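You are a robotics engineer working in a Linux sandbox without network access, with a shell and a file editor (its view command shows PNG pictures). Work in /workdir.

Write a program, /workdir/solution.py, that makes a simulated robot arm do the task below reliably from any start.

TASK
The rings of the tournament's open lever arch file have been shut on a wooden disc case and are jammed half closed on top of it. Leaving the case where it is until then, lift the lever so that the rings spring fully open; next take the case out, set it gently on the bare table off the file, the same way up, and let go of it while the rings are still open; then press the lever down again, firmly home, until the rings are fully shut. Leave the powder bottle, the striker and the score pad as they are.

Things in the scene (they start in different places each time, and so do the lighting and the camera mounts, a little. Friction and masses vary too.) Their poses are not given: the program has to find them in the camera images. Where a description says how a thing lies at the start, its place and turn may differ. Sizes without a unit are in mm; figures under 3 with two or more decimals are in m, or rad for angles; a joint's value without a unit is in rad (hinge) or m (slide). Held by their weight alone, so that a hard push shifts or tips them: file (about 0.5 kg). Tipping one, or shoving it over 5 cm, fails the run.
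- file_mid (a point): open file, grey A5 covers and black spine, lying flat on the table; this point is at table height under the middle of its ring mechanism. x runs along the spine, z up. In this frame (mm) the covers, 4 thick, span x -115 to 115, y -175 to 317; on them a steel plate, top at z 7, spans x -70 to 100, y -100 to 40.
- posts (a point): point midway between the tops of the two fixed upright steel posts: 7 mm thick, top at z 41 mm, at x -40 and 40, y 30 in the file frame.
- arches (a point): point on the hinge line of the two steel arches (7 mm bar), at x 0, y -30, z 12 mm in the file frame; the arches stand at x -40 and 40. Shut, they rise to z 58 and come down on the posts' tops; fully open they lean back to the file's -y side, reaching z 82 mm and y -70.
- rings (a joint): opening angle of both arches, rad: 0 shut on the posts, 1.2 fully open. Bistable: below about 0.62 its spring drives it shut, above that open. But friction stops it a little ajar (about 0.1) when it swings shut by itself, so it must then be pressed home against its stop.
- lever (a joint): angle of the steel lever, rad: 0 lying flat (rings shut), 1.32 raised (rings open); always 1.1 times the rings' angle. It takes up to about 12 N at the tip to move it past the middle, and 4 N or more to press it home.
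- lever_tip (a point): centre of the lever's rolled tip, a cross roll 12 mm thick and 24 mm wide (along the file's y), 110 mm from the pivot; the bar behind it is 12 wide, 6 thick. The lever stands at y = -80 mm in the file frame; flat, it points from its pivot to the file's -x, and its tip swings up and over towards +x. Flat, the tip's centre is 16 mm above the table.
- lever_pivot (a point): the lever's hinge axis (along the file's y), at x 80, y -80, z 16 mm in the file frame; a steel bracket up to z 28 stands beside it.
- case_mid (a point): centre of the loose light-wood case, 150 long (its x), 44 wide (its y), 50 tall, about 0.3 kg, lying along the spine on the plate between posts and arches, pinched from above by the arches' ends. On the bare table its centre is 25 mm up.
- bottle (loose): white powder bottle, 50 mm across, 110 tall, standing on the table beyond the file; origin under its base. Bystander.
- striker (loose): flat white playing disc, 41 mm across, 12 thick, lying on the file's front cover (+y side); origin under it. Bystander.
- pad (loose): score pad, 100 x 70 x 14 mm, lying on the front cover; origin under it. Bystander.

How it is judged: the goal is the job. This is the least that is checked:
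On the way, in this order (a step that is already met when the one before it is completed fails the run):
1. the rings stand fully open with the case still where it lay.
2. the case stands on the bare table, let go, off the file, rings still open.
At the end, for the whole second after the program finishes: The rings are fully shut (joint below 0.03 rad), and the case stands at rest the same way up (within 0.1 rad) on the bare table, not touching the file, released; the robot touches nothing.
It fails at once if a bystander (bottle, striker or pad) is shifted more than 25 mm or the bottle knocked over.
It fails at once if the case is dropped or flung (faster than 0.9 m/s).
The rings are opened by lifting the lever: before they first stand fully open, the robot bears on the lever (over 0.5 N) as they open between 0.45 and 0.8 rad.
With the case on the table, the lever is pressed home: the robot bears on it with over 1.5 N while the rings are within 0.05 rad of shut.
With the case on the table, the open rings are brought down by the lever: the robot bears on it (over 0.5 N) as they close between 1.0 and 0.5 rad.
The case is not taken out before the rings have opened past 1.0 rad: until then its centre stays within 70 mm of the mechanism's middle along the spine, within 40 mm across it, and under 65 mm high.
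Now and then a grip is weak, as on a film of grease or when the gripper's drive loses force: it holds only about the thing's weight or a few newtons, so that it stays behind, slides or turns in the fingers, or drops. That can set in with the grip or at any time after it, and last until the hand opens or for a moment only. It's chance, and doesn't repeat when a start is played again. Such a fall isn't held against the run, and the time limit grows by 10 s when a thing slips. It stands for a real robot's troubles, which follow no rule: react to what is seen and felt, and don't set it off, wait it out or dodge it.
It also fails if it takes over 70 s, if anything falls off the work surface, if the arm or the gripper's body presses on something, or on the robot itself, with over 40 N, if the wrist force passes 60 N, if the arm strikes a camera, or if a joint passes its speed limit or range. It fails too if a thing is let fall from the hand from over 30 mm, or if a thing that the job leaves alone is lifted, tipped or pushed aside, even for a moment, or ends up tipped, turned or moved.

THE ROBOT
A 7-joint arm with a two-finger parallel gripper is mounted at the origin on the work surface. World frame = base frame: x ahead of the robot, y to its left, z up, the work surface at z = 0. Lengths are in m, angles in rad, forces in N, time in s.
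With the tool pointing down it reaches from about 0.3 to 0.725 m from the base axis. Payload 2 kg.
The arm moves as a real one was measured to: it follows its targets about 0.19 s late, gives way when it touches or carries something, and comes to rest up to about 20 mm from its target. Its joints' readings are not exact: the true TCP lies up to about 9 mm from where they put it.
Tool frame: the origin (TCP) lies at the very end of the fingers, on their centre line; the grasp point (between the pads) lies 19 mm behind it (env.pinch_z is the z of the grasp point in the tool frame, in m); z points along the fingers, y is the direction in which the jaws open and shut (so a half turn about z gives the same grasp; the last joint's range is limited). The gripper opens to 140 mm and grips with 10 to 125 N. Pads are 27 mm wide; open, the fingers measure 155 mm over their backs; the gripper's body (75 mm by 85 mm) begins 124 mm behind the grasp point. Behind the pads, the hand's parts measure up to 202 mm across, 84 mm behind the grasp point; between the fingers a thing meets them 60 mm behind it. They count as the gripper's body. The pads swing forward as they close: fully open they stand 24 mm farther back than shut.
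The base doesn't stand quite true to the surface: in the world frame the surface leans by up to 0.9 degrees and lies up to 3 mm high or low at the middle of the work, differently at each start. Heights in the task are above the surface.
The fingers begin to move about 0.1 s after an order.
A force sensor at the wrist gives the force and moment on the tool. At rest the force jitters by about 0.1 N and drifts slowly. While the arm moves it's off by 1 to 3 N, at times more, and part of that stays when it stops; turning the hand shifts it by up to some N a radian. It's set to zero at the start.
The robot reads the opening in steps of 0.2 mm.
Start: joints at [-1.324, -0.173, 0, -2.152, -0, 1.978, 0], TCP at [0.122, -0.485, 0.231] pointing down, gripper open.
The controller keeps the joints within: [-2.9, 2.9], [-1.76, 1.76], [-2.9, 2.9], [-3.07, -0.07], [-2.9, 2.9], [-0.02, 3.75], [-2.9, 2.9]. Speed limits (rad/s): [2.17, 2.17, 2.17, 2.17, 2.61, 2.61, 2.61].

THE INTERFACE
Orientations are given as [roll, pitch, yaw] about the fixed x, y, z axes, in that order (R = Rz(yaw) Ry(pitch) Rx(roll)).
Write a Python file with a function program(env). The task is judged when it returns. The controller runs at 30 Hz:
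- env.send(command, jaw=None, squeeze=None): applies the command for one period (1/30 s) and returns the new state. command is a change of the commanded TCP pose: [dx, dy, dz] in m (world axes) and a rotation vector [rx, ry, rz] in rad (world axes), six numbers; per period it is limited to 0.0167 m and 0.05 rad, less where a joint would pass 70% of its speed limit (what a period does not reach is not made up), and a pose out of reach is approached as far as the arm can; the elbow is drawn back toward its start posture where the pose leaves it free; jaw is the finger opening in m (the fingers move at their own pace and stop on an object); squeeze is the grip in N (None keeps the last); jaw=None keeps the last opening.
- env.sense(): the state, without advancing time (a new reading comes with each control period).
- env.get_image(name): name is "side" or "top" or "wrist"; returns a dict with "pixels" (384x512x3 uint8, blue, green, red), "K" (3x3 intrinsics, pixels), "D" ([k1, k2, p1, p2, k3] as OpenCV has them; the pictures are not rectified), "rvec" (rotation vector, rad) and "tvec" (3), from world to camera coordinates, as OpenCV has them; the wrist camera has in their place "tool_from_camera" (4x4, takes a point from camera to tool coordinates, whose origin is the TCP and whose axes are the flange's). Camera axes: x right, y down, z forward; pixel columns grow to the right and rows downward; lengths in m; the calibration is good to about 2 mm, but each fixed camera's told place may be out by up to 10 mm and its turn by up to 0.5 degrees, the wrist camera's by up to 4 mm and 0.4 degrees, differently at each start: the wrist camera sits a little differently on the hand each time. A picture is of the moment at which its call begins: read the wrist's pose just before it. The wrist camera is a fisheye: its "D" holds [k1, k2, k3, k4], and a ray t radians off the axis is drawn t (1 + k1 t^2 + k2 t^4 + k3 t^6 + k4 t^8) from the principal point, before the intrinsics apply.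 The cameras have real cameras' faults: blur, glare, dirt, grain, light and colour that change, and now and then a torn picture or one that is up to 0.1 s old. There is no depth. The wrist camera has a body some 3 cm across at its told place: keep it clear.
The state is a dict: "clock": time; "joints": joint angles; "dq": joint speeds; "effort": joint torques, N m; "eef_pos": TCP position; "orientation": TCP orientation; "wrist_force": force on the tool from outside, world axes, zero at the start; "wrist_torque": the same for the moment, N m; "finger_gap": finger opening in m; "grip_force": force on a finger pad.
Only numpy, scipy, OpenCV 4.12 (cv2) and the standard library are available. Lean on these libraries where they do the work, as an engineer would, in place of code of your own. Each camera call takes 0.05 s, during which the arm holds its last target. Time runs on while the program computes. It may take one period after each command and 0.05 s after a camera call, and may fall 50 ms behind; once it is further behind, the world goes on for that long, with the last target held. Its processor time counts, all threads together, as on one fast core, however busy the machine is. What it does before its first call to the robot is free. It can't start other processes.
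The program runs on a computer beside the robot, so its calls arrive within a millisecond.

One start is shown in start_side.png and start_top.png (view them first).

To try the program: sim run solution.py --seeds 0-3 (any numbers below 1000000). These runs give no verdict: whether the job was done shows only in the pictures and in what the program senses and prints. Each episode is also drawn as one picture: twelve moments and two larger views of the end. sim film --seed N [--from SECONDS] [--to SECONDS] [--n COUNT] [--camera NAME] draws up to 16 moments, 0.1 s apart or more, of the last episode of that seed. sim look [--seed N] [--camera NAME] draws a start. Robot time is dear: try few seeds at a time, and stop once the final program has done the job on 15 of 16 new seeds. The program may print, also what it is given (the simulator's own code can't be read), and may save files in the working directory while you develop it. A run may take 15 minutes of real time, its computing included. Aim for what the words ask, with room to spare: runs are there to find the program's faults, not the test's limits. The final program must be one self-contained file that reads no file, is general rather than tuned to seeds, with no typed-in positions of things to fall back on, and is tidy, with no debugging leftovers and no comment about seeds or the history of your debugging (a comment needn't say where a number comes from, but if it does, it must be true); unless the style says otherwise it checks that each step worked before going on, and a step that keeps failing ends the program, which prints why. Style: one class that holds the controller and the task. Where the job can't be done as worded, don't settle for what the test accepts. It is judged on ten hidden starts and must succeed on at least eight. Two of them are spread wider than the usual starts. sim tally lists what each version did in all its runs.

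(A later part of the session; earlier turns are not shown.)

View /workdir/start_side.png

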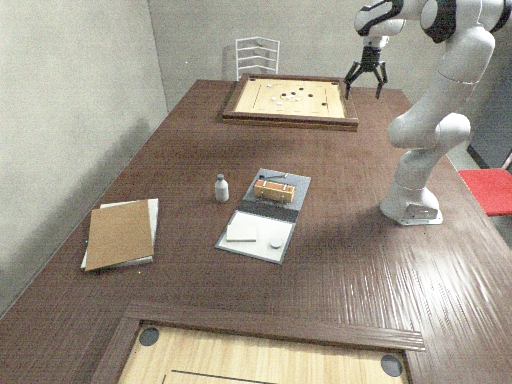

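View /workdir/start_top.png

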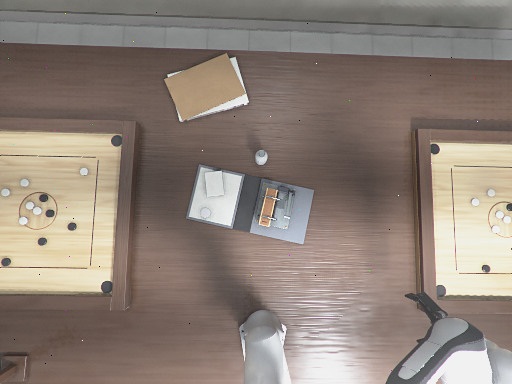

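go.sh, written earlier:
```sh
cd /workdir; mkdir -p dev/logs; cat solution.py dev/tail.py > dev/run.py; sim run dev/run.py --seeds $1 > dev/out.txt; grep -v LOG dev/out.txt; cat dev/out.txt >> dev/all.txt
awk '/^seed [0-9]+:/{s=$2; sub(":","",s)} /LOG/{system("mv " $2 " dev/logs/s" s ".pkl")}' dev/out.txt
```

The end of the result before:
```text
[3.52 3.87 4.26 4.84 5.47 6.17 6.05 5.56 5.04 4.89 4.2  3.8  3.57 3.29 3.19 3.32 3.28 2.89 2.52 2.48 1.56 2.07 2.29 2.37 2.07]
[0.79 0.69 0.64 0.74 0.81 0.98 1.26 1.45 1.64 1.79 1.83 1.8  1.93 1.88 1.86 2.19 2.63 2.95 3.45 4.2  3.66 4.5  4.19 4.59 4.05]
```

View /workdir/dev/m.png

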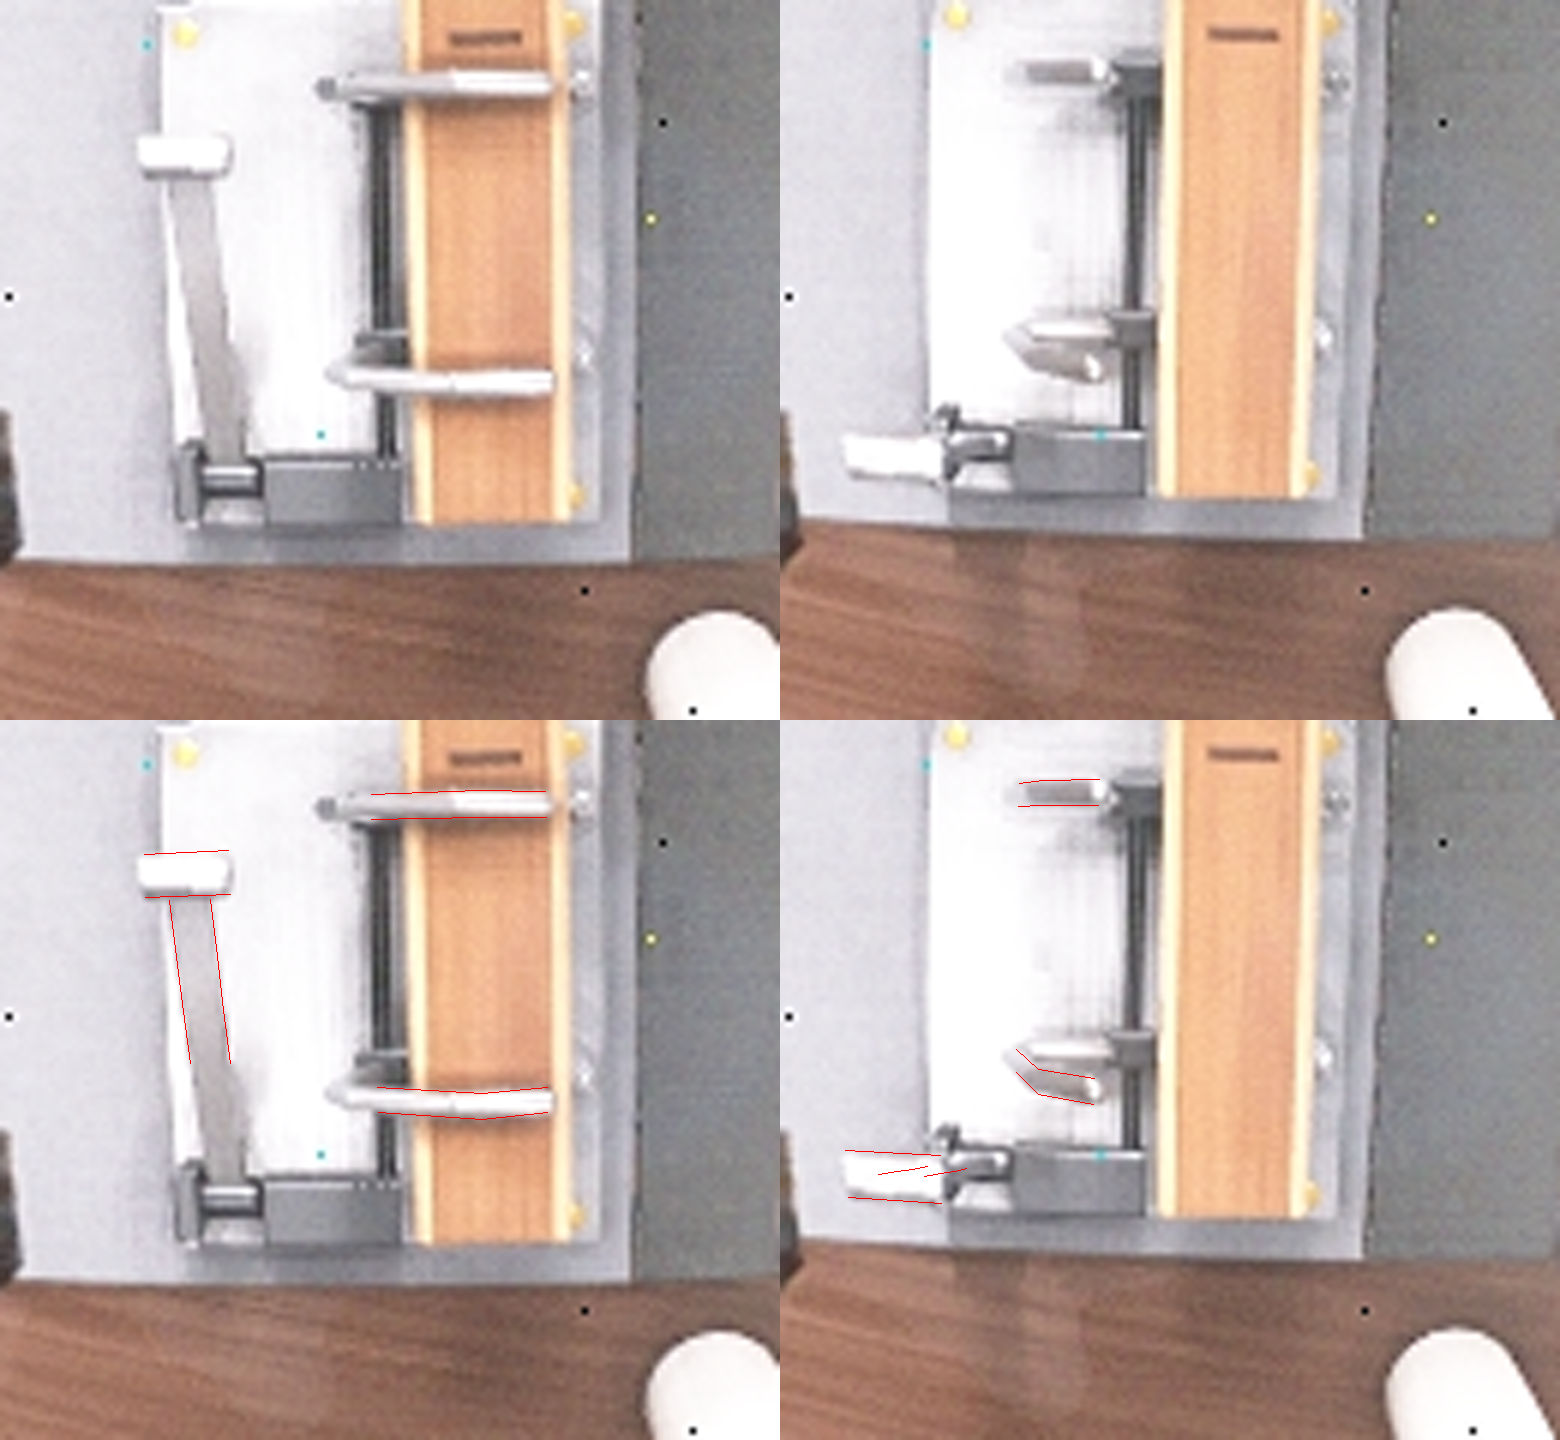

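```bash
cd /workdir; python3 - <<'E'
s=open('solution.py').read()
def rep(a,b):
    global s
    assert s.count(a)==1,a
    s=s.replace(a,b)
def between(a,b,new):
    global s
    i=s.index(a);j=s.index(b,i);s=s[:i]+new+s[j:]
rep("RING_X, POST_Y = 0.040, 0.030","RING_X, POST_Y, POST_Z = 0.040, 0.030, 0.041")
rep("LEVER_OPEN, LEVER_PER_RING = 1.32, 1.1","LEVER_AJAR, LEVER_JAMMED, LEVER_MIDDLE, LEVER_OPEN = 0.08, 0.35, 0.68, 1.32\nLEVER_PER_RING = 1.1")
rep("CASE_SIZE = np.array([150, 44, 50]) * MM\n","CASE_SIZE = np.array([150, 44, 50]) * MM\nCASE_CORNERS = np.array(list(product((-0.5, 0.5), repeat=3))) * CASE_SIZE\nGRIP_HEIGHT = 0.016     # of the fingertips above the case's base\n")
rep("LAG_PERIODS = 6","LAG_PERIODS = 7")
rep("FORCE_LIMIT = 30.0\n","COMPLIANCE = 1.2 * MM   # per newton, where the hand yields\nFORCE_LIMIT = 35.0\n")
rep("ATTEMPTS = 4\n","VIEWPOINT = (0.03, -0.02, 0.16)     # TCP in the file frame\nATTEMPTS = 4\n")
rep("        self.forces = deque(","        self.excess_force = None            # if set, a function giving the force to yield to\n        self.forces = deque(")
rep("self.lever = None                   # angle of the lever","self.rings_open = False")
rep("""        speed = np.linalg.norm(ref[:3, 3]""","""        if self.excess_force:
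            error[:3] += COMPLIANCE * self.excess_force()
        speed = np.linalg.norm(ref[:3, 3]""")
rep("(speed / 0.1) ** 2","(speed / 0.08) ** 2")
between("    def hand_at(","    @property\n    def hand_xyz",'''    def hand_at(self, xyz, yaw=0.0, pitch=0.0):
        """World pose of the hand pointing down with its TCP at a place in the file frame."""
        return self.file @ self.shifted(self.pose(xyz, yaw), [0, 0, 0, 0, pitch, 0]) @ POINT_DOWN

''')
between("    def rise(","    def settle(",'''    def move_to_height(self, z, speed=0.15, until=None):
        """Move straight up or down to a height above the table."""
        now = (np.linalg.inv(self.file) @ self.ref)[2, 3]
        return self.move(self.pose((z - now) * self.file[:3, 2]) @ self.ref, speed, until)

''')
rep("""    def pushed_up(""",'''    def release(self, opening, free_trim):
        """Take the strain off the arm, by going back to its unloaded trim, and open the fingers."""
        self.excess_force, self.trim = None, free_trim
        self.halt()
        for _ in range(5):
            self.servo(self.ref)
        self.set_jaw(opening)
        self.halt()

    def pushed_up(''')
rep("if used.sum() < 6:","if used.sum() < 0.4 * len(edges):")
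between("    def lever_scores(","    def find_case(",'''    def sees_rings_open(self, view):
        """Whether the picture fits a raised lever and arches better than lowered ones."""
        angles = np.r_[np.linspace(0, LEVER_JAMMED + 0.1, 12), np.linspace(-0.1, 0.05, 8) + LEVER_OPEN]
        pixels, normals = self.project_edges(view, self.file, [self.mechanism_edges(a) for a in angles])
        clear = self.sample(view.clear, pixels).min(axis=-1)
        scores = (np.sqrt(self.colour_step(view, pixels, normals)) * clear).sum(axis=1) / (clear.sum(axis=1) + 1)
        return angles[scores.argmax()] > LEVER_MIDDLE

    def case_outline(self, view, pose):
        """The edges of the case that form its silhouette."""
        hull = cv2.convexHull(np.float32(self.project(view, pose, CASE_CORNERS)), returnPoints=False).ravel()
        return self.split(np.stack([CASE_CORNERS[hull], CASE_CORNERS[np.roll(hull, -1)]], axis=1), 0.012)

''')
between("        corners = np.array(list(product((-0.5, 0.5), repeat=3)))","        found = score",'''        for reaches in ((8,), (4, 2.5)):
            pose, share = self.fit_edges(view, pose, self.case_outline(view, pose), self.wood_step, reaches,
                                         np.array([0.01, 0.01, 1e-5, 1e-5, 1e-5, 0.1]))
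''')
between("    def survey(","    def run(",'''    def held_case_ends(self, in_hand):
        """Heights of the held case's two ends in the hand, from the part ahead of the fingers."""
        view = self.look("wrist")
        pose = view.tcp @ in_hand
        outline = self.case_outline(view, pose)
        ahead = self.transform(in_hand, outline)[..., 0].max(axis=1) < -0.015
        pose, _ = self.fit_edges(view, pose, outline[ahead], self.wood_step, (6, 2.5),
                                 np.array([0.005, 0.005, 0.02, 1e-5, 1e-5, 0.05]))
        return -(np.linalg.inv(view.tcp) @ pose)[2, 3]

    def survey(self, case_near=None, floor=PLATE_Z):
        """Rise, go above the rings and update the file, the rings and (if told where to look) the case."""
        if self.hand_xyz[2] < 0.14:
            self.move_to_height(VIEWPOINT[2], 0.2)
        self.jaw = 0.14
        for aside in ((0, 0, 0), (0, 0.03, 0.04), (-0.02, -0.03, 0.02), (-0.02, 0, 0.07)):
            self.move(self.hand_at(np.add(VIEWPOINT, aside)))
            self.set_jaw(0.14)
            self.rest()
            view = self.look("wrist")
            if self.refine_file(view) and (case_near is None or self.find_case(view, case_near, floor)):
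                self.rings_open = self.sees_rings_open(view)
                return
        raise RuntimeError("the wrist camera cannot make out the file or the case")

    def approach(self):
        """Find the file and go there, calibrating the wrist camera on the way."""
        self.jaw, self.squeeze = 0.0, 20
        self.send(np.zeros(6))
        if not any(self.find_file(self.look("top")) for _ in range(ATTEMPTS)):
            raise RuntimeError("the top camera does not show the file")
        views, times = [], [-np.inf]

        def photograph_fingers():
            if len(views) < 7 and self.gap < MM and self.state["clock"] > times[-1] + 0.2:
                views.append(self.look("wrist", frames=1))
                times.append(self.state["clock"])

        self.move(self.hand_at(np.add(VIEWPOINT, [0, 0, 0.01])), 0.33, photograph_fingers)
        if views:
            self.calibrate_camera(views)
        self.survey(case_near=(0, POST_Y))

    # ------------------------------------------------------------------ the lever

    def swing_lever(self, start, end, pitches):
        """Pinch the lever's roll by its ends, lead it along its arc and let go.

        The hand's pitch goes from pitches[0] to pitches[1] while the lever works against its spring,
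        which keeps the pads' friction from adding to the load. The hand yields sideways and along the
        lever, so that the force on the file stays nearly vertical and does not slide it.
        """
        depth = 0.013   # of the roll between the pads
        angle = start

        def hand():
            pitch = np.interp((angle - start) / (LEVER_MIDDLE - start), [0, 1.1], pitches)
            return self.hand_at(self.roll_centre(angle), pitch=pitch) @ self.pose([0, 0, depth])

        def lever():
            """Radius, angle and world axes (outward, sideways, opening) of the pinched point."""
            x, _, z = self.transform(np.linalg.inv(self.file) @ self.tcp, [0, 0, -depth]) - PIVOT
            now = np.arctan2(z, -x)
            c, s = np.cos(now), np.sin(now)
            return np.hypot(x, z), now, np.array([[-c, 0, s], [0, 1, 0], [s, 0, c]]) @ self.file[:3, :3].T

        def excess_force():
            _, now, axes = lever()
            outward, sideways, opening = axes @ (self.force() - free_force)
            least = np.interp(now, [0.6, 1.2], [-4, 12 if end < start else 3])
            return np.array([outward - np.clip(opening * np.tan(min(now, 1.3)), least, 14), sideways, 0]) @ axes

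        def slipped():
            return abs(self.gap - ROLL_WIDTH) > 0.005 or abs(lever()[0] - LEVER_LENGTH) > 0.013

        def at_open_stop():
            _, now, axes = lever()
            return end > start and now > LEVER_OPEN - 0.1 and axes[2] @ (self.force() - free_force) < -3

        def path(share):
            nonlocal angle
            angle = start + share * (end - start)
            return hand()

        self.jaw = ROLL_WIDTH + 0.022
        grip = hand()
        if start > LEVER_MIDDLE:
            self.move(self.pose([0, 0, 0.045]) @ grip, 0.15)
        else:
            self.move(self.hand_at([*self.roll_centre(start)[:2], 0.11], pitch=pitches[0]))
            self.move(self.pose([0, 0, 0.035]) @ grip, 0.1)
        self.settle(0.002)
        if self.move(grip, 0.05, self.pushed_up(4)):
            self.move_to_height(self.hand_xyz[2] + 0.002)
        self.settle()
        free_force, free_trim = self.force(), self.trim
        self.set_jaw(0.0, 22)
        if not slipped():
            self.excess_force = excess_force
            if end < start:
                self.follow(lambda _: grip, 0.4, slipped)
            self.follow(path, abs(end - start) / 0.4, lambda: slipped() or at_open_stop())
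            self.follow(lambda _: self.ref, 0.1, lambda: slipped() or at_open_stop())
        if slipped():
            print("The lever's roll slipped from its place in the fingers.")
        self.release(ROLL_WIDTH + 0.020, free_trim)

    def open_rings(self):
        for _ in range(ATTEMPTS):
            start = LEVER_JAMMED if self.case_in_rings() else LEVER_AJAR
            turn = 1.25 * (LEVER_MIDDLE - start)
            self.swing_lever(start, LEVER_OPEN, (-0.3, turn - 0.3))
            self.survey(case_near=self.case[:2, 3])
            if self.rings_open:
                return
        raise RuntimeError("the rings do not open")

    def press_home(self):
        """Press on the roll with the shut fingertips. True if it stopped firmly at its flat height."""
        top = self.roll_centre(0.0) + [0, 0, ROLL_RADIUS]
        self.jaw, self.squeeze = 0.0, 60
        self.move(self.hand_at(top + [0.002, 0, 0.07]))
        self.move(self.hand_at(top + [0.002, 0, 0.03]), 0.1)
        self.settle(0.002)
        firm = self.pushed_up(11)
        pressed = self.move_to_height(top[2] - 0.022, 0.025, firm)
        self.rest(8)
        home = pressed and abs(self.hand_xyz[2] - top[2]) < 0.008
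        self.move_to_height(top[2] + 0.02, 0.05)
        return home

    def shut_rings(self):
        for _ in range(ATTEMPTS):
            if self.rings_open:
                self.swing_lever(LEVER_OPEN, 0.22, (0.0, 0.0))
                self.survey()
            if not self.rings_open:
                home = self.press_home()
                self.survey()
                if home and not self.rings_open:
                    return
        raise RuntimeError("the rings do not shut")

    # ------------------------------------------------------------------ the case

    def case_in_rings(self):
        x, y, _ = self.case[:3, 3]
        return abs(x) < 0.1 and abs(y) < 0.015 and abs(self.yaw_of(self.case)) < 0.25

    def case_off_file(self):
        x, y, _ = self.transform(self.case, CASE_CORNERS).T
        return x.max() < COVER_X[0] - 0.008 or y.max() < COVER_Y[0] - 0.008

    def choose_grip(self):
        """The offset along the case, nearest its middle, at which the fingers clear posts and arches."""
        steel = [(x, y, 0) for x in (-RING_X, RING_X) for y in (POST_Y, -0.035, -0.05, -0.065)]
        along, across, _ = self.transform(np.linalg.inv(self.case), steel).T

        def cost(offset):
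            room = np.maximum(np.abs(along - offset) - PAD_WIDTH / 2, np.abs(across) - 0.045).min()
            return abs(offset) + 10 * max(0, 0.014 - room)

        return min(np.arange(-40, 41, 2) * MM, key=cost)

    def choose_spot(self, start):
        """The nearest place by the file, within easy reach, to stand the case parallel to the spine."""
        before = [(COVER_X[0] - CASE_SIZE[0] / 2 - 0.035, y) for y in np.arange(-0.22, 0.09, 0.03)]
        beside = [(start[0], COVER_Y[0] - CASE_SIZE[1] / 2 - 0.045)]

        def cost(spot):
            radius = np.hypot(*self.transform(self.file, [*spot, 0])[:2])
            return np.hypot(*np.subtract(spot, start)) + 20 * max(0, 0.34 - radius, radius - 0.68)

        return min(before + beside, key=cost)

    def grip_case(self, offset):
        """Close the fingers on the case. Returns the wrist force and the trim of the empty hand."""
        x, y, z = self.transform(self.case, [offset, 0, GRIP_HEIGHT - CASE_SIZE[2] / 2])
        yaw = self.yaw_of(self.case)
        self.jaw = CASE_SIZE[1] + 0.026
        self.move(self.hand_at([x, y, VIEWPOINT[2] - 0.01], yaw))
        self.set_jaw(self.jaw)
        self.move_to_height(0.09)
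        self.settle(0.003)
        if self.move_to_height(z, 0.08, self.pushed_up(6)):
            self.move_to_height(self.hand_xyz[2] + 0.004)
        self.settle()
        self.rest()
        unloaded = self.force(4), self.trim
        self.set_jaw(0.0, 50)
        return unloaded

    def carry_case(self):
        """One try at taking the case up, over the posts, and low across the spine to the table.

        If the grip fails on the way, the case is set down by touch where that is safe.
        Returns the place (x, y) at which it was let go.
        """
        offset = self.choose_grip()
        empty, free_trim = self.grip_case(offset)
        x, y, _ = self.hand_xyz
        yaw = self.yaw_of(self.case)
        in_hand = np.linalg.inv(self.tcp) @ self.file @ self.case
        high, low = POST_Z + GRIP_HEIGHT + 0.018, PLATE_Z + GRIP_HEIGHT + 0.018
        clear = (COVER_X[0] - 0.025, POST_Y + 0.05)     # where the case has left the mechanism behind
        spot = self.choose_spot(clear)

        def lost():
            return abs(self.gap - CASE_SIZE[1] + MM) > 0.004

        def snagged():
            return lost() or np.linalg.norm((self.force(8) - empty)[:2]) > 3.5

        def secure():
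            self.rest()
            print("weight", empty - self.force(4), self.state["grip_force"])
            return not lost() and (empty - self.force(4))[2] > 1.2 and self.state["grip_force"] > 20

        def clear_mechanism():
            before = self.held_case_ends(in_hand)
            above = self.hand_at([x, y - 0.002, high], yaw)
            self.excess_force = lambda: (self.force() - empty) * [1, 1, 0]
            self.move(above, 0.07, lost)
            self.excess_force = None
            self.settle(0.003, 0.6)
            ok = secure()
            sag = before - self.held_case_ends(in_hand)
            print("sag", sag * 1e3)
            if not ok or sag > 0.012:
                return False
            if self.move(self.hand_at([x, max(y, clear[1]), high], yaw), 0.09, snagged):
                if not lost() and self.hand_xyz[1] < POST_Y:
                    self.move(above, 0.05, lost)
                    self.settle()
                return False
            if abs(yaw) > 0.2 and self.move(self.hand_at([x, clear[1], high]), 0.09, lost):
                return False
            return not self.move(self.hand_at([clear[0] + offset, clear[1], low]), 0.13, snagged)

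        if not lost() and (self.case[0, 3] < COVER_X[0] - 0.015 or clear_mechanism()):
            self.move_to_height(low, 0.07, lost)
            self.move(self.hand_at([spot[0] + offset, spot[1], low]), 0.13, lost)
            self.settle(0.004, 0.5)
        if not lost():
            self.move_to_height(0.002, 0.025, lambda: lost() or self.force()[2] > empty[2] + 2.5)
        place = self.hand_xyz[:2]
        print("release at", self.hand_xyz * 1e3)
        self.release(CASE_SIZE[1] + 0.026, free_trim)
        return place

    def move_case(self):
        for _ in range(ATTEMPTS):
            place = self.carry_case()
            self.survey(place, floor=0.0 if place[0] < COVER_X[0] else PLATE_Z)
            if not self.rings_open:
                self.open_rings()
            if self.case_off_file():
                return
            print("The case is still on the file.")
        raise RuntimeError("the case could not be carried to the table")

    # ------------------------------------------------------------------ the job

''')
open('solution.py','w').write(s)
t=open('dev/tail.py').read().replace("lever=t.lever","lever=t.rings_open").replace("lever {t.lever:.2f}","open {t.rings_open}")
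open('dev/tail.py','w').write(t)
E
bash dev/go.sh 0; python3 dev/tr.py 0 7 60 6
```

```text
seed 0: ran (49.51 s, 0.26 s of it while the program computed)
  peaks (forces smoothed over 0.04 s; joint_speed as a share of its limit): {'wrist_N': 18.13, 'joint_speed': 0.61}
  printed:
      3.5 cam 7 [-4.5  2.   0. ]
      5.3 file [577.6  87.    7.8] [-0.6 -0.8 11.9] case [ 6.8  2.9 32. ] 0.3 open False [1.0, ('m', 0.83), 0.94, 0.94]
     14.2 file [576.2  82.9   7.9] [-0.6 -0.9 12. ] case [ 7.   2.9 32. ] 0.5 open True [1.0, ('m', 0.93), 0.94, 0.94]
    weight [-0.2 -0.1  3.2] 51.61850452423096
    sag 0.3086276929375534
    release at [-223.7   80.7   19.9]
     29.5 file [576.1  82.8   7.6] [-0.6 -0.9 12. ] case [-224.6   73.    25.1] -1.2 open True [1.0, ('m', 0.86), 0.78, 0.82]
     40.4 file [576.5  82.6   7.6] [-0.6 -0.6 12.1] case [-224.6   73.    25.1] -1.2 open False [1.0]
     48.0 file [576.4  82.5   7.4] [-0.6 -0.9 12.1] case [-224.6   73.    25.1] -1.2 open False [1.0]
    Done: the case is on the table and the rings are shut.
seed 0 drawn, picture: /workdir/pics/film_4_0.png
1 run
[('swing_lever', 5.3, 12.2), ('carry_case', 14.2, 25.7), ('swing_lever', 29.5, 38.0), ('press_home', 40.4, 45.6)]
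 7.01 [ -24.3  -79.0   83.6] e [   5.3   -1.3   -7.3] c [   8.7   -1.6   -8.8] F [  -1.2   -0.5    0.1] 46.1 0
 7.21 [ -24.3  -80.1   71.4] e [   5.2   -0.3    4.9] c [  13.2   -0.5    8.6] F [  -1.3   -0.0   -0.5] 46.1 0
 7.41 [ -18.3  -80.6   75.7] e [  -0.7    0.2    0.6] c [   7.6    0.1    6.2] F [  -0.7   -0.3   -0.1] 46.1 0
 7.61 [ -15.2  -81.3   78.3] e [  -3.8    0.9   -4.8] c [   0.1    1.6   -2.0] F [  -0.7   -0.1   -0.3] 46.1 0
 7.81 [ -16.1  -81.2   76.3] e [  -3.0    1.0  -11.8] c [  -1.4    2.5  -10.8] F [  -0.9   -0.1    0.0] 46.1 0
 8.01 [ -20.1  -79.1   66.4] e [   0.8   -1.1  -11.7] c [   3.4   -0.4  -12.1] F [  -1.6   -0.3    0.0] 46.1 0
 8.21 [ -19.1  -79.2   55.3] e [  -0.3   -0.8  -10.1] c [   2.7   -1.0  -10.6] F [  -1.8    0.1    0.1] 46.1 0
 8.41 [ -19.1  -79.7   44.6] e [  -0.4   -0.3   -3.3] c [   1.9   -0.6   -3.1] F [  -1.4   -0.9   -0.0] 46.1 0
 8.61 [ -19.2  -79.8   40.5] e [  -0.3   -0.2    0.8] c [   2.1   -0.6    1.7] F [  -1.0   -0.5   -0.7] 46.1 0
 8.81 [ -17.9  -76.8   40.8] e [  -1.6   -3.2    0.5] c [   0.8   -3.6    1.3] F [  -0.6    0.9    0.8] 22.6 24
 9.01 [ -17.9  -76.8   40.8] e [  -1.6   -3.2    0.6] c [  -0.2   -4.9    1.5] F [  -1.2    0.7    0.5] 22.6 24
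 9.21 [ -17.9  -76.8   40.8] e [  -0.7   -3.2    4.1] c [  -0.3   -5.9    5.1] F [  -1.0    1.4    0.5] 22.6 24
 9.41 [ -19.5  -76.9   41.1] e [   3.3   -3.1   11.3] c [   7.1   -7.6   13.3] F [   2.2    0.2   -5.7] 22.6 23
 9.61 [ -21.2  -77.6   43.4] e [   8.0   -2.4   16.5] c [  17.5   -8.5   24.6] F [   1.4   -0.4   -9.8] 22.6 23
 9.81 [ -18.1  -78.7   52.1] e [   8.6   -1.3   15.1] c [  20.7   -8.4   29.6] F [  -2.0    0.2   -9.2] 22.6 23
10.01 [ -10.8  -79.6   65.4] e [   5.5   -0.4    8.7] c [  18.7   -6.7   23.3] F [  -1.7    0.7   -9.9] 22.6 23
10.21 [  -3.1  -80.5   75.5] e [   3.6    0.5    5.1] c [  16.2   -6.1   16.5] F [  -2.2    0.2   -5.2] 22.6 24
10.41 [   3.4  -80.9   82.3] e [   3.5    0.9    4.3] c [  12.7   -5.4   16.1] F [  -2.5   -0.6   -3.4] 22.6 24
10.61 [  12.8  -81.0   89.8] e [   1.0    1.0    2.2] c [   6.9   -4.8   11.0] F [  -0.5   -1.3   -2.2] 22.6 24
10.81 [  19.9  -81.2   94.5] e [   1.1    1.2    2.4] c [   3.8   -4.8    7.4] F [  -0.3   -1.0   -1.7] 22.6 24
11.01 [  24.0  -81.3   96.9] e [   4.7    1.3    4.3] c [   6.8   -4.4    8.1] F [  -0.4   -0.8   -1.4] 22.6 24
11.21 [  29.7  -81.4   99.8] e [   7.0    1.4    5.0] c [   9.9   -3.8    8.4] F [  -1.7   -0.2   -1.6] 22.6 24
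11.41 [  35.8  -81.5  102.5] e [   9.1    1.5    5.4] c [  13.5   -3.5    8.2] F [  -2.0   -1.4   -1.7] 22.6 24
11.61 [  41.9  -81.6  104.7] e [   8.6    1.6    4.8] c [  16.2   -3.0    7.0] F [  -3.5   -1.0   -0.7] 22.6 24
11.81 [  47.2  -81.7  106.3] e [   4.1    1.7    3.3] c [  15.0   -2.8    7.3] F [  -4.2   -1.3   -0.3] 22.6 24
12.01 [  49.1  -81.7  106.7] e [  -1.2    0.0   -0.3] c [   0.0   -0.2   -0.2] F [  -3.6   -0.6    0.8] 22.6 24
12.21 [  49.2  -81.6  106.6] e [  -1.4   -0.1   -0.2] c [  -0.1   -0.3   -0.0] F [  -0.9   -0.4   -0.1] 43.0 0
12.41 [  49.5  -81.6  106.7] e [  -0.4   -0.1    9.6] c [   1.3   -0.3    9.8] F [  -1.2   -0.2   -0.1] 44.0 0
12.61 [  54.5  -82.1  111.6] e [  -5.3    0.4   31.3] c [  -5.7    0.2   33.7] F [  -1.2    0.8   -0.7] 44.0 0
12.81 [  56.8  -82.6  135.5] e [  -7.6    1.0   23.5] c [ -12.1    1.4   29.9] F [  -1.3   -0.3   -0.5] 44.0 0
13.01 [  54.5  -82.4  160.2] e [  -6.7    5.2   -0.2] c [ -14.4    6.2    4.4] F [  -0.9   -1.2    1.5] 50.0 0
13.21 [  52.1  -78.4  162.7] e [ -11.6   24.7   -2.7] c [ -21.0   25.8   -1.0] F [  -0.5   -1.4    1.2] 99.6 0
13.41 [  48.8  -58.6  156.6] e [ -16.6   31.6    3.4] c [ -28.0   35.2    8.2] F [   0.3   -1.3   -0.6] 139.9 0
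13.61 [  38.6  -28.1  160.6] e [  -8.6    8.1   -0.6] c [ -23.7   12.4    4.5] F [  -1.2    1.1   -0.8] 139.9 0
13.81 [  25.2  -18.5  165.6] e [   4.8   -1.5   -5.6] c [ -10.3    2.9   -0.6] F [  -2.3    0.0    0.8] 139.9 0
14.01 [  21.2  -18.2  164.6] e [   8.8   -1.8   -4.6] c [  -6.3    2.5    0.4] F [  -1.7   -0.3    0.6] 139.9 0
14.21 [  20.7  -18.1  163.1] e [   9.3   -1.9   -3.1] c [  -5.8    2.4    2.0] F [  -1.0   -0.2   -0.0] 139.9 0
14.56 [  23.2  -15.7  162.9] e [   5.4    2.3   -4.6] c [   5.8    0.0   -3.7] F [  -0.9    0.0    0.0] 126.0 0
14.76 [  24.8  -15.6  161.9] e [ -10.1   12.7   -8.9] c [  -7.4   12.5   -9.9] F [  -1.0   -0.7    0.4] 76.0 0
14.96 [  20.6   -7.7  151.3] e [ -13.4   10.5   -1.3] c [ -16.4   13.7   -1.0] F [  -1.3   -1.5   -0.2] 70.0 0
15.16 [  10.7    2.8  145.7] e [  -3.7    0.1    0.6] c [  -8.7    1.9    5.8] F [  -1.8    0.9   -0.7] 70.0 0
15.36 [   7.1    3.9  148.6] e [  -0.0   -0.9  -21.4] c [  -4.4   -0.0  -17.8] F [  -1.3   -0.4    0.5] 70.0 0
15.56 [   3.7    4.4  133.3] e [   3.3   -1.4  -32.1] c [   0.6   -1.0  -32.0] F [  -1.6   -0.8    1.2] 70.0 0
15.76 [   1.6    5.0  105.3] e [   5.5   -2.0  -15.1] c [   5.9   -2.6  -16.7] F [  -0.3   -0.8   -0.5] 70.0 0
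15.96 [   3.4    4.2   89.0] e [   3.6   -1.2    1.0] c [   6.7   -2.8    1.2] F [  -0.4   -0.3   -1.4] 70.0 0
16.16 [   4.8    3.5   88.4] e [   2.3   -0.5    1.6] c [   7.1   -2.4    3.8] F [  -0.9   -0.4   -0.0] 70.0 0
16.36 [   6.8    3.3   90.1] e [   0.2   -0.4   -2.6] c [   5.2   -2.5   -0.5] F [  -0.9   -0.7    0.1] 70.0 0
16.56 [   6.9    3.3   89.8] e [   0.1   -0.3  -15.0] c [   4.8   -2.6  -14.1] F [  -1.2   -0.3    0.3] 70.0 0
16.76 [   7.3    3.1   80.3] e [  -0.2   -0.2  -21.2] c [   4.7   -2.6  -24.0] F [  -1.5    0.5    0.7] 70.0 0
16.96 [   9.1    3.1   60.3] e [  -2.1   -0.2  -16.8] c [   1.3   -2.6  -19.7] F [  -0.4   -0.9    0.0] 70.0 0
17.16 [   8.2    3.3   41.9] e [  -1.1   -0.3  -13.3] c [   1.9   -2.9  -14.0] F [  -1.0    0.0    0.9] 70.0 0
17.36 [   7.8    3.3   30.1] e [  -0.8   -0.4   -7.1] c [   1.9   -3.2   -9.0] F [  -1.6   -0.3   -0.1] 70.0 0
17.56 [   7.6    3.4   23.8] e [  -0.5   -0.5   -0.8] c [   1.9   -3.6   -4.0] F [  -1.1    0.0   -0.9] 70.0 0
17.76 [   7.7    3.7   22.7] e [  -0.7   -0.8    0.3] c [   1.6   -4.1   -2.6] F [  -1.4   -0.3   -0.2] 70.0 0
17.96 [   7.9    3.9   22.8] e [  -0.9   -0.9    0.2] c [   1.4   -4.3   -2.7] F [  -1.1   -0.1   -0.1] 55.9 0
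18.16 [   8.6    4.0   23.2] e [  -1.6   -1.0   -0.2] c [   0.7   -4.3   -3.1] F [  -1.1   -0.4    0.4] 42.3 52
18.51 [   8.6    3.9   23.2] e [  -1.5   -1.0    2.1] c [  -0.4   -5.0   -0.9] F [  -1.2   -0.1    1.9] 42.3 52
18.71 [   8.6    3.9   23.3] e [  -1.1   -1.3   13.9] c [  -1.0   -5.6   11.6] F [  -0.9    0.0    0.9] 42.3 52
18.91 [   9.3    3.5   24.9] e [  -1.4   -1.1   26.5] c [  -1.7   -5.4   31.7] F [  -1.1    0.3   -4.2] 42.3 52
19.11 [   9.5    3.1   40.7] e [  -1.2   -0.9   24.9] c [  -2.8   -6.1   36.8] F [  -2.3   -0.5   -4.7] 42.3 52
19.31 [  10.1    2.0   65.1] e [  -1.6    0.0    9.4] c [  -4.8   -4.6   18.9] F [  -2.3   -0.2   -2.8] 42.3 52
19.51 [   8.1    2.0   74.8] e [   0.5   -0.0    0.2] c [  -2.4   -4.6    8.1] F [  -1.4   -0.3   -2.7] 42.3 52
19.71 [   6.3    2.2   74.3] e [   2.3   -0.2    0.7] c [  -0.6   -4.8    8.6] F [  -1.1   -0.1   -3.5] 42.3 52
20.06 [   6.1    2.2   74.3] e [   2.5    2.5    0.7] c [   2.3   -2.5    9.6] F [  -1.0   -0.2   -3.3] 42.3 52
20.26 [   6.5    4.7   74.5] e [   2.1   14.0    0.5] c [   3.3    8.8    9.7] F [  -1.3   -0.9   -3.2] 42.3 52
20.46 [   7.9   17.0   75.2] e [   0.7   19.6   -0.2] c [   1.9   15.6    8.7] F [  -1.2   -0.5   -3.2] 42.3 52
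20.66 [   7.9   37.2   75.4] e [   0.7   17.2   -0.4] c [   2.0   12.7    8.3] F [  -0.7   -1.1   -4.2] 42.3 52
20.86 [   7.3   56.1   75.7] e [   1.3   15.5   -0.7] c [   3.1    9.6    7.7] F [  -1.6   -0.6   -3.4] 42.3 52
21.06 [   7.0   70.9   76.5] e [   1.6    8.9   -1.5] c [   4.3    3.9    6.1] F [  -1.5   -0.5   -3.4] 42.3 52
21.26 [   7.2   79.5   76.5] e [  -3.9    0.5   -2.7] c [  -0.1   -3.9    3.5] F [  -0.5   -0.1   -2.9] 42.3 52
21.46 [   5.7   80.3   74.5] e [ -22.7   -0.3   -5.3] c [ -19.7   -5.1    0.8] F [  -0.8   -0.0   -3.0] 42.3 52
21.66 [ -10.7   79.4   65.2] e [ -31.7    0.6   -1.9] c [ -32.2   -3.8    6.3] F [  -0.1    0.5   -3.5] 42.3 52
21.86 [ -37.4   79.5   58.3] e [ -30.4    0.5   -0.8] c [ -32.0   -3.7    9.8] F [   0.2   -0.2   -3.3] 42.3 52
22.06 [ -65.9   79.8   57.0] e [ -27.3    0.2   -5.3] c [ -28.1   -4.2    3.8] F [  -1.5   -0.2   -2.6] 42.3 52
22.26 [ -92.8   79.1   51.7] e [ -25.8    0.9   -5.8] c [ -26.0   -3.1    2.5] F [  -1.3   -0.2   -2.9] 42.3 52
22.46 [-118.6   78.7   44.4] e [ -18.0    1.3   -2.6] c [ -17.8   -2.2    6.8] F [  -1.5    0.7   -3.8] 42.3 52
22.66 [-137.4   78.8   41.7] e [  -2.6    1.2   -0.7] c [  -2.2   -1.6    8.8] F [  -2.7   -0.2   -3.2] 42.3 52
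22.86 [-142.4   78.8   42.7] e [   2.4    1.2   -1.7] c [   4.9   -0.7    6.2] F [  -1.2   -0.0   -3.5] 42.3 52
23.06 [-141.7   79.0   42.8] e [  -6.0    1.0   -1.8] c [  -2.2   -0.1    4.5] F [  -1.2   -0.2   -3.2] 42.3 52
23.26 [-147.0   79.4   40.1] e [ -22.8    0.6    0.9] c [ -19.5   -0.2    7.8] F [  -0.9    0.0   -3.2] 42.3 52
23.46 [-167.0   79.4   37.8] e [ -28.2    0.6    3.2] c [ -26.6   -0.1   12.1] F [  -0.5   -0.1   -3.3] 42.3 52
23.66 [-193.9   78.9   40.5] e [ -23.4    1.1    0.5] c [ -21.7    0.8    8.9] F [  -0.4   -0.0   -3.3] 42.3 52
23.86 [-217.2   78.1   42.5] e [  -7.8    1.9   -1.5] c [  -6.0    2.5    5.3] F [  -0.4   -0.0   -2.8] 42.3 52
24.06 [-227.5   78.0   42.8] e [   2.5    2.0   -2.1] c [   6.5    4.4    3.2] F [  -2.0   -0.0   -3.6] 42.3 52
24.26 [-226.8   79.3   43.0] e [   1.8    0.7   -5.8] c [   7.7    3.7   -1.9] F [  -0.7   -0.4   -3.3] 42.3 52
24.46 [-225.4   79.8   41.7] e [   0.4    0.2   -9.4] c [   6.4    3.1   -9.2] F [  -1.4   -0.4   -2.8] 42.3 52
24.66 [-225.8   79.9   34.3] e [   0.8    0.1   -7.0] c [   7.2    3.0   -8.8] F [  -1.0    0.1   -2.6] 42.3 52
24.86 [-226.5   80.1   25.9] e [   1.5   -0.1   -3.6] c [   9.1    2.8   -3.8] F [  -1.3   -0.3   -3.8] 42.3 52
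25.06 [-225.8   80.4   21.5] e [   0.8   -0.4   -4.1] c [   9.1    2.2   -3.2] F [  -1.2   -0.5   -3.7] 42.3 52
25.26 [-224.0   80.7   20.0] e [  -1.0   -0.7   -7.5] c [   6.6    1.4   -8.3] F [  -1.7   -0.9    0.2] 42.3 52
25.46 [-223.4   80.7   19.9] e [  -0.3   -0.0    0.0] c [   2.0   -3.1   -2.7] F [  -3.5   -0.6    6.3] 42.3 53
25.66 [-223.5   80.7   19.8] e [  -0.2   -0.0    0.1] c [   2.0   -3.1   -2.6] F [  -1.8   -0.3    2.0] 56.4 0
25.86 [-223.5   80.7   19.8] e [   0.0   -0.0    4.5] c [   2.4   -3.1    1.7] F [  -1.1   -0.3    0.2] 70.0 0
26.06 [-222.6   80.8   20.9] e [  -0.9   -0.1   26.7] c [   1.3   -3.2   25.2] F [  -1.6   -0.4   -0.3] 70.0 0
26.26 [-221.7   80.1   38.8] e [  -1.8    0.6   47.7] c [  -0.4   -2.2   50.5] F [  -2.1   -0.6   -1.8] 70.0 0
26.46 [-217.7   79.9   82.1] e [  -5.8    0.9   44.2] c [  -6.7   -1.7   46.3] F [  -0.0   -1.9   -0.2] 70.0 0
26.66 [-218.6   79.4  125.3] e [  -4.9    1.3   27.8] c [  -6.6   -0.9   27.9] F [  -1.6    1.3    1.6] 70.0 0
26.86 [-220.5   78.9  151.4] e [  -2.7    1.7    8.6] c [  -4.9    0.4    9.5] F [  -2.8   -0.0    0.6] 70.0 0
27.06 [-220.8   78.6  159.1] e [  11.5   -3.4    0.9] c [   7.9   -3.4    2.9] F [  -1.4   -0.4    0.3] 100.6 0
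27.26 [-212.4   76.4  162.8] e [  37.7  -15.0   -2.8] c [  36.0  -15.8   -2.7] F [  -2.1   -0.1    0.3] 139.9 0
27.46 [-184.9   68.6  166.8] e [  57.0  -25.9   -6.8] c [  59.6  -30.2   -9.0] F [  -2.7    0.5    0.0] 139.9 0
27.66 [-136.9   49.2  166.7] e [  55.8  -25.0   -6.7] c [  59.2  -30.0  -10.0] F [  -1.3    0.9    1.2] 139.9 0
27.86 [ -87.5   27.0  162.8] e [  53.1  -21.5   -2.8] c [  55.8  -25.0   -4.5] F [  -0.9   -0.1    0.4] 139.9 0
28.06 [ -36.7    6.0  161.6] e [  43.3  -16.7   -1.6] c [  44.3  -19.1   -2.7] F [  -0.3   -0.3    0.9] 139.9 0
28.26 [   2.7  -11.0  160.6] e [  24.7   -8.0   -0.6] c [  26.9   -9.8   -1.5] F [  -1.6   -0.2    0.1] 139.9 0
28.46 [  26.4  -20.2  158.0] e [   3.6    0.2    2.0] c [   6.1   -1.4    1.6] F [  -1.1   -1.0    0.4] 139.9 0
28.66 [  32.6  -22.3  157.0] e [  -2.6    2.3    3.0] c [  -0.1    0.7    2.6] F [  -0.7   -0.5   -0.4] 139.9 0
28.86 [  33.0  -22.3  158.2] e [  -3.0    2.3    1.8] c [  -0.5    0.7    1.4] F [  -1.2   -0.3    0.1] 139.9 0
29.06 [  33.1  -22.0  158.3] e [  -3.1    2.0    1.7] c [  -0.6    0.4    1.3] F [  -1.1   -0.1    0.2] 139.9 0
29.26 [  33.1  -21.8  158.3] e [  -3.1    1.8    1.7] c [  -0.6    0.2    1.3] F [  -1.3   -0.4    0.0] 139.9 0
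29.46 [  33.1  -21.6  158.2] e [  -3.1    1.6    1.8] c [  -0.6   -0.0    1.4] F [  -1.2   -0.2    0.0] 139.9 0
29.81 [  33.2  -21.1  158.5] e [  -1.8   -2.2    1.5] c [  -7.9   -1.3    2.8] F [  -1.1   -0.2   -0.1] 134.1 0
30.01 [  33.0  -23.8  158.5] e [   5.3  -17.5   -0.2] c [  -0.8  -16.9    2.0] F [  -0.6    0.9   -0.7] 84.3 0
30.21 [  33.1  -41.8  159.2] e [  15.0  -25.1   -3.4] c [  12.4  -24.3   -1.9] F [  -1.9   -0.4    1.0] 46.1 0
30.41 [  41.8  -66.9  159.1] e [  11.3  -12.8   -4.4] c [  11.7  -12.3   -5.4] F [  -0.6   -0.8   -0.4] 46.1 0
30.61 [  50.3  -80.4  153.7] e [   3.1   -0.1    0.9] c [   5.3    1.1    0.6] F [  -1.0   -1.6   -0.1] 46.1 0
30.81 [  54.4  -81.1  152.0] e [  -1.0    0.6    2.5] c [  -0.1    2.3    5.3] F [  -1.1    0.1   -0.2] 46.1 0
31.01 [  55.7  -80.8  154.3] e [  -2.3    0.3    0.2] c [  -3.4    2.1    3.0] F [  -1.2   -0.4    0.5] 46.1 0
31.21 [  55.6  -80.6  154.3] e [  -2.2    0.1    0.2] c [  -5.2    2.0    3.1] F [  -1.1   -0.2    0.1] 46.1 0
31.41 [  55.5  -81.0  154.3] e [  -2.1    0.5    0.3] c [  -6.7    2.9    3.4] F [  -1.1   -0.4    0.0] 46.1 0
31.61 [  55.5  -80.9  154.2] e [  -2.1    0.4    0.4] c [  -8.4    3.1    3.7] F [  -1.1   -0.4    0.1] 46.1 0
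31.81 [  55.6  -80.2  154.1] e [  -2.2   -0.2   -1.3] c [ -10.3    2.2    2.4] F [  -1.0   -0.2    0.1] 46.1 0
32.01 [  54.7  -80.0  153.2] e [  -1.5   -0.3   -8.9] c [ -10.9    1.8   -5.3] F [  -1.1   -0.2    0.4] 46.1 0
32.21 [  48.7  -78.9  146.7] e [   4.4   -1.4  -12.2] c [  -1.9   -0.1  -10.3] F [  -1.3   -0.1    0.8] 46.1 0
32.41 [  47.9  -78.3  137.8] e [   5.1   -1.8  -13.1] c [   2.8   -1.9  -13.3] F [  -1.0   -0.5   -0.0] 46.1 0
32.61 [  48.8  -78.2  127.5] e [   4.0   -1.8  -12.6] c [   4.1   -3.1  -14.7] F [  -1.4   -0.4    0.8] 46.1 0
32.81 [  50.4  -78.7  116.0] e [   2.3   -1.3   -6.4] c [   3.7   -3.3   -8.9] F [  -0.8   -0.3    0.6] 46.1 0
33.01 [  51.9  -79.1  109.3] e [   0.8   -0.9    0.3] c [   2.7   -3.6   -1.8] F [  -1.1   -0.5   -0.4] 46.1 0
33.21 [  52.8  -79.1  109.0] e [  -0.1   -0.9    0.5] c [   1.8   -3.6   -1.4] F [  -0.6   -0.2    0.1] 32.0 0
33.41 [  53.4  -77.6  109.4] e [  -0.7   -2.4    0.2] c [   1.2   -5.1   -1.7] F [  -1.3    0.3    1.9] 22.4 23
33.61 [  53.4  -77.7  109.3] e [  -0.7   -2.3    0.3] c [   3.0   -6.2  -13.6] F [  -1.6    0.3    2.6] 22.4 24
33.81 [  53.4  -77.7  109.2] e [  -0.7   -2.3    0.4] c [   3.4   -7.4  -16.9] F [  -2.8    0.4    6.5] 22.4 24
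34.01 [  53.4  -77.7  109.1] e [  -0.7   -2.3    0.4] c [   3.6   -8.2  -19.4] F [  -3.4    0.7    8.3] 22.4 24
34.21 [  53.4  -77.7  109.1] e [  -0.8   -2.3    0.4] c [   3.4   -8.8  -20.8] F [  -3.6    0.9    9.3] 22.4 24
34.41 [  53.4  -77.8  109.0] e [  -4.5   -2.2   -0.5] c [  -0.7   -9.0  -22.2] F [  -3.9    1.2   10.8] 22.4 24
34.61 [  53.3  -77.8  108.9] e [ -12.4   -2.2   -3.1] c [ -11.9   -8.8  -21.9] F [  -4.1    1.6   14.0] 22.4 24
34.81 [  53.0  -77.7  108.8] e [ -20.1   -2.3   -6.4] c [ -27.9   -8.5  -27.4] F [   0.0    2.1   13.6] 22.4 24
35.01 [  47.5  -77.5  107.1] e [ -22.4   -2.5   -8.8] c [ -40.4   -8.7  -33.9] F [   1.7    1.3   14.8] 22.4 25
35.21 [  39.2  -77.4  104.0] e [ -21.5   -2.6  -10.3] c [ -47.9   -9.7  -40.2] F [   4.1    1.1   16.3] 22.4 25
35.41 [  27.0  -77.3   98.1] e [ -16.3   -2.7   -9.6] c [ -48.9   -9.0  -41.4] F [   4.3    2.4   17.6] 22.4 25
35.61 [  12.3  -77.0   88.4] e [  -8.2   -3.0   -5.7] c [ -39.4  -10.1  -39.5] F [   2.7    1.4   16.9] 22.4 25
35.81 [  -3.0  -76.7   74.3] e [   1.0   -3.3    2.0] c [ -22.6   -9.7  -27.6] F [   1.2    2.8   10.8] 22.4 25
36.01 [ -13.5  -76.3   60.9] e [   6.0   -3.7    8.7] c [  -8.6  -11.0   -9.7] F [  -0.5    1.6    4.6] 22.4 25
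36.21 [ -17.4  -76.2   54.5] e [   4.9   -3.8    8.0] c [  -4.3  -11.3    0.3] F [  -2.3    2.2    1.6] 22.4 25
36.41 [ -18.4  -76.1   52.6] e [   1.4   -3.9    2.4] c [  -5.5  -11.8    1.0] F [  -2.0    2.8    0.9] 22.4 25
36.61 [ -19.2  -75.9   50.9] e [  -1.6   -4.1   -3.8] c [  -7.4  -12.1   -4.1] F [  -0.8    2.8    0.8] 22.4 25
36.81 [ -21.8  -75.7   45.5] e [  -2.2   -4.3   -6.6] c [  -7.6  -12.1   -6.7] F [  -0.4    3.2    0.2] 22.4 25
37.01 [ -24.2  -75.5   39.7] e [  -2.2   -4.5   -8.8] c [  -5.6  -13.0  -10.2] F [   1.3    2.9   -1.0] 22.4 25
37.21 [ -26.6  -75.4   33.3] e [  -0.8   -4.6   -6.2] c [  -3.5  -14.1  -10.1] F [  -0.0    2.7   -0.2] 22.4 25
37.41 [ -28.4  -75.2   27.0] e [   1.1   -4.8    0.0] c [   0.1  -14.4   -4.3] F [  -0.1    3.5    0.1] 22.4 25
37.61 [ -28.8  -75.2   25.5] e [   1.4   -4.8    1.5] c [   1.5  -14.8   -1.0] F [  -1.1    3.4   -0.4] 22.4 25
37.81 [ -28.7  -74.9   25.5] e [  -0.1   -0.3    0.0] c [   1.4   -2.8   -2.1] F [  -1.6    0.2   -0.2] 22.4 25
38.01 [ -28.8  -75.1   25.4] e [  -0.0   -0.2    0.1] c [   1.4   -2.7   -2.0] F [  -0.8   -0.3    0.3] 43.0 0
38.21 [ -28.8  -75.2   25.4] e [   0.0    0.1   10.1] c [   1.5   -2.1    8.0] F [  -1.1   -0.4    0.2] 44.0 0
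38.41 [ -26.7  -75.2   29.1] e [  -2.1    0.1   36.7] c [  -1.2   -2.2   37.6] F [  -1.5   -0.9   -0.5] 44.0 0
38.61 [ -23.7  -75.4   57.3] e [  -5.1    0.3   48.9] c [  -6.5   -1.7   52.8] F [  -1.8    0.1   -1.3] 44.0 0
38.81 [ -22.9  -75.2  105.4] e [  -5.8    0.2   36.7] c [  -8.5   -1.9   37.8] F [   0.1    0.3    0.3] 44.0 0
39.01 [ -25.1  -74.4  142.5] e [  -3.7   -0.7   16.3] c [  -6.5   -3.2   15.9] F [  -0.4   -0.2    0.9] 44.0 0
39.21 [ -26.7  -73.8  156.7] e [   1.5    2.1    3.3] c [  -2.2   -1.4    4.5] F [  -1.7    0.1    0.5] 50.0 0
39.41 [ -26.2  -69.9  160.0] e [  19.6   15.6   -0.0] c [  16.4   10.9    1.5] F [  -1.8   -0.7    0.3] 99.6 0
39.61 [ -10.7  -54.6  163.6] e [  29.8   24.4   -3.6] c [  28.9   20.7   -4.3] F [  -1.9   -0.9   -0.1] 139.9 0
39.81 [  14.5  -28.4  161.5] e [  15.3    8.2   -1.5] c [  16.2    3.9   -2.3] F [  -2.2   -0.9   -0.2] 139.9 0
40.01 [  29.0  -17.2  157.2] e [   1.0   -2.8    2.8] c [   2.1   -7.6    2.1] F [  -0.3    0.5   -0.5] 139.9 0
40.21 [  31.9  -17.6  157.0] e [  -1.9   -2.4    3.0] c [  -0.8   -7.2    2.3] F [  -0.9   -0.3   -0.0] 139.9 0
40.41 [  32.3  -17.7  158.1] e [  -2.3   -2.3    1.9] c [  -1.2   -7.2    1.3] F [  -1.2   -0.3    0.1] 139.9 0
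40.76 [  30.8  -19.9  158.2] e [  -8.1   -6.2   -5.3] c [ -14.3  -14.3   -3.0] F [  -0.9   -0.4    0.0] 117.6 0
40.96 [  23.7  -28.2  152.2] e [ -19.1  -17.2  -21.1] c [ -25.5  -23.0  -18.9] F [  -0.4   -0.5    0.4] 67.7 0
41.16 [   6.8  -45.5  129.7] e [ -24.0  -23.1  -24.8] c [ -30.6  -30.0  -22.2] F [  -1.0    0.9    1.2] 17.7 0
41.36 [ -16.7  -72.3  102.1] e [ -10.6   -7.0   -9.3] c [ -17.5  -12.2   -5.8] F [  -0.9   -0.7   -0.6] 0.0 0
41.56 [ -29.4  -82.6   90.7] e [   1.4    2.6   -1.7] c [  -3.0    0.7    3.6] F [  -1.7   -1.4   -0.8] 0.0 0
41.76 [ -29.2  -82.0   90.3] e [   1.2    2.0  -16.7] c [  -2.5    0.4  -12.3] F [  -1.0   -0.2    0.5] 0.0 0
41.96 [ -32.0  -81.2   80.4] e [   4.0    1.2  -23.7] c [   1.9    0.1  -23.2] F [  -1.6   -1.0    0.8] 0.0 0
42.16 [ -33.5  -80.7   62.0] e [   5.5    0.7  -10.0] c [   7.5   -0.3  -13.7] F [  -1.4   -0.8    0.1] 0.0 0
42.36 [ -32.5  -80.6   49.6] e [   4.5    0.6    2.4] c [   9.9    0.1    1.0] F [  -0.5   -0.8   -0.6] 0.0 0
42.56 [ -30.3  -80.6   50.0] e [   2.3    0.6    2.0] c [  10.1    0.4    3.7] F [  -1.7   -0.6   -0.2] 0.0 0
42.76 [ -25.9  -80.5   53.1] e [  -2.1    0.5   -1.3] c [   3.4    0.8   -1.0] F [  -0.7   -0.4    0.4] 0.0 0
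42.96 [ -25.7  -80.3   53.1] e [  -2.3    0.3   -4.9] c [   1.0    0.8   -5.8] F [  -1.1   -0.2    0.1] 0.0 0
43.16 [ -27.3  -79.8   49.8] e [  -0.7   -0.2   -6.6] c [   1.8    0.2   -8.8] F [  -0.9    0.1    0.1] 0.0 0
43.36 [ -30.4  -79.0   43.4] e [   2.4   -1.0   -5.3] c [   6.9   -1.4   -7.7] F [  -1.1   -0.6    0.6] 0.0 0
43.56 [ -29.8  -79.4   38.4] e [   1.8   -0.6   -5.3] c [   8.5   -1.6   -7.6] F [  -0.8   -0.1    0.1] 0.0 0
43.76 [ -27.3  -80.4   33.9] e [  -0.7    0.4   -5.8] c [   5.1   -0.2   -8.8] F [  -1.0   -0.3    0.4] 0.0 0
43.96 [ -27.0  -80.5   28.7] e [  -1.0    0.5   -5.7] c [   3.7    0.3   -9.1] F [  -1.5   -0.4    1.4] 0.0 0
44.16 [ -27.5  -80.4   24.6] e [  -0.5    0.4   -6.5] c [   3.9    0.5  -11.0] F [  -1.9    0.0    2.0] 0.0 1
44.36 [ -27.9  -80.2   20.2] e [  -0.1    0.2   -7.1] c [   4.3    0.4  -13.3] F [  -2.6    0.1    2.6] 0.0 1
44.56 [ -28.0  -80.2   18.8] e [  -0.0    0.2  -10.8] c [   4.3    0.5  -20.8] F [  -4.7    0.3    9.9] 0.0 5
44.76 [ -28.0  -80.2   18.5] e [   0.0    0.0    0.2] c [   4.3    0.6  -26.5] F [  -5.9    0.4   15.5] 0.0 8
44.96 [ -28.0  -80.2   18.5] e [  -0.0    0.0    0.3] c [   4.4    0.4  -10.5] F [  -6.4    0.5   16.9] 0.0 8
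45.16 [ -27.8  -80.2   19.0] e [  -0.2    0.0    5.4] c [   4.0    0.4   -4.6] F [  -5.7    0.2    8.6] 0.0 4
45.36 [ -27.6  -80.2   19.2] e [  -0.4    0.1   15.4] c [   3.6    0.5    8.2] F [  -5.5    0.3    5.0] 0.0 2
45.56 [ -24.9  -80.3   22.6] e [  -3.0    0.2   18.9] c [  -0.5    0.6   21.0] F [  -1.8   -1.0   -0.7] 0.0 0
45.76 [ -22.7  -80.6   35.6] e [  -5.3    0.5   10.8] c [  -8.1    1.4   18.8] F [  -1.4    0.1   -0.1] 0.0 0
45.96 [ -26.4  -79.9   49.2] e [  -1.6   -0.2   20.1] c [  -4.7    0.6   24.0] F [  -1.5   -0.6   -0.7] 0.0 0
46.16 [ -27.0  -79.7   68.1] e [  -1.0   -0.4   39.4] c [  -3.6    0.1   44.4] F [  -1.7   -0.4   -1.3] 0.0 0
46.36 [ -25.2  -80.0  106.0] e [  -2.8   -0.2   36.5] c [  -6.4    0.5   42.8] F [  -1.0   -0.4   -2.5] 0.0 0
46.56 [ -25.4  -79.6  145.9] e [  -2.6   -0.5   13.0] c [  -7.1   -0.1   16.5] F [  -0.1    1.2   -0.0] 0.0 0
46.76 [ -27.4  -78.9  161.4] e [   2.7    2.0   -1.4] c [  -1.8    1.6   -0.5] F [  -1.9    0.2    1.1] 6.0 0
46.96 [ -27.3  -74.7  161.0] e [  19.5   15.4   -1.0] c [  16.3   13.5    0.2] F [  -1.3    0.1   -0.0] 55.8 0
47.16 [ -12.6  -59.2  162.4] e [  29.7   25.9   -2.4] c [  28.6   24.8   -2.0] F [  -2.5   -1.1    1.1] 105.7 0
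47.36 [  12.4  -31.0  162.0] e [  16.8   10.2   -2.0] c [  17.1    8.4   -2.3] F [   0.2    0.0   -0.2] 139.9 0
47.56 [  27.7  -15.9  158.6] e [   2.3   -4.1    1.4] c [   2.8   -7.3    1.4] F [  -0.7    0.4   -0.4] 139.9 0
47.76 [  31.2  -15.9  157.7] e [  -1.2   -4.1    2.3] c [  -0.7   -7.3    2.3] F [  -0.9   -0.3   -0.0] 139.9 0
47.96 [  31.6  -15.9  158.7] e [  -1.6   -4.1    1.3] c [  -1.1   -7.3    1.3] F [  -0.7   -0.2    0.1] 139.9 0
```

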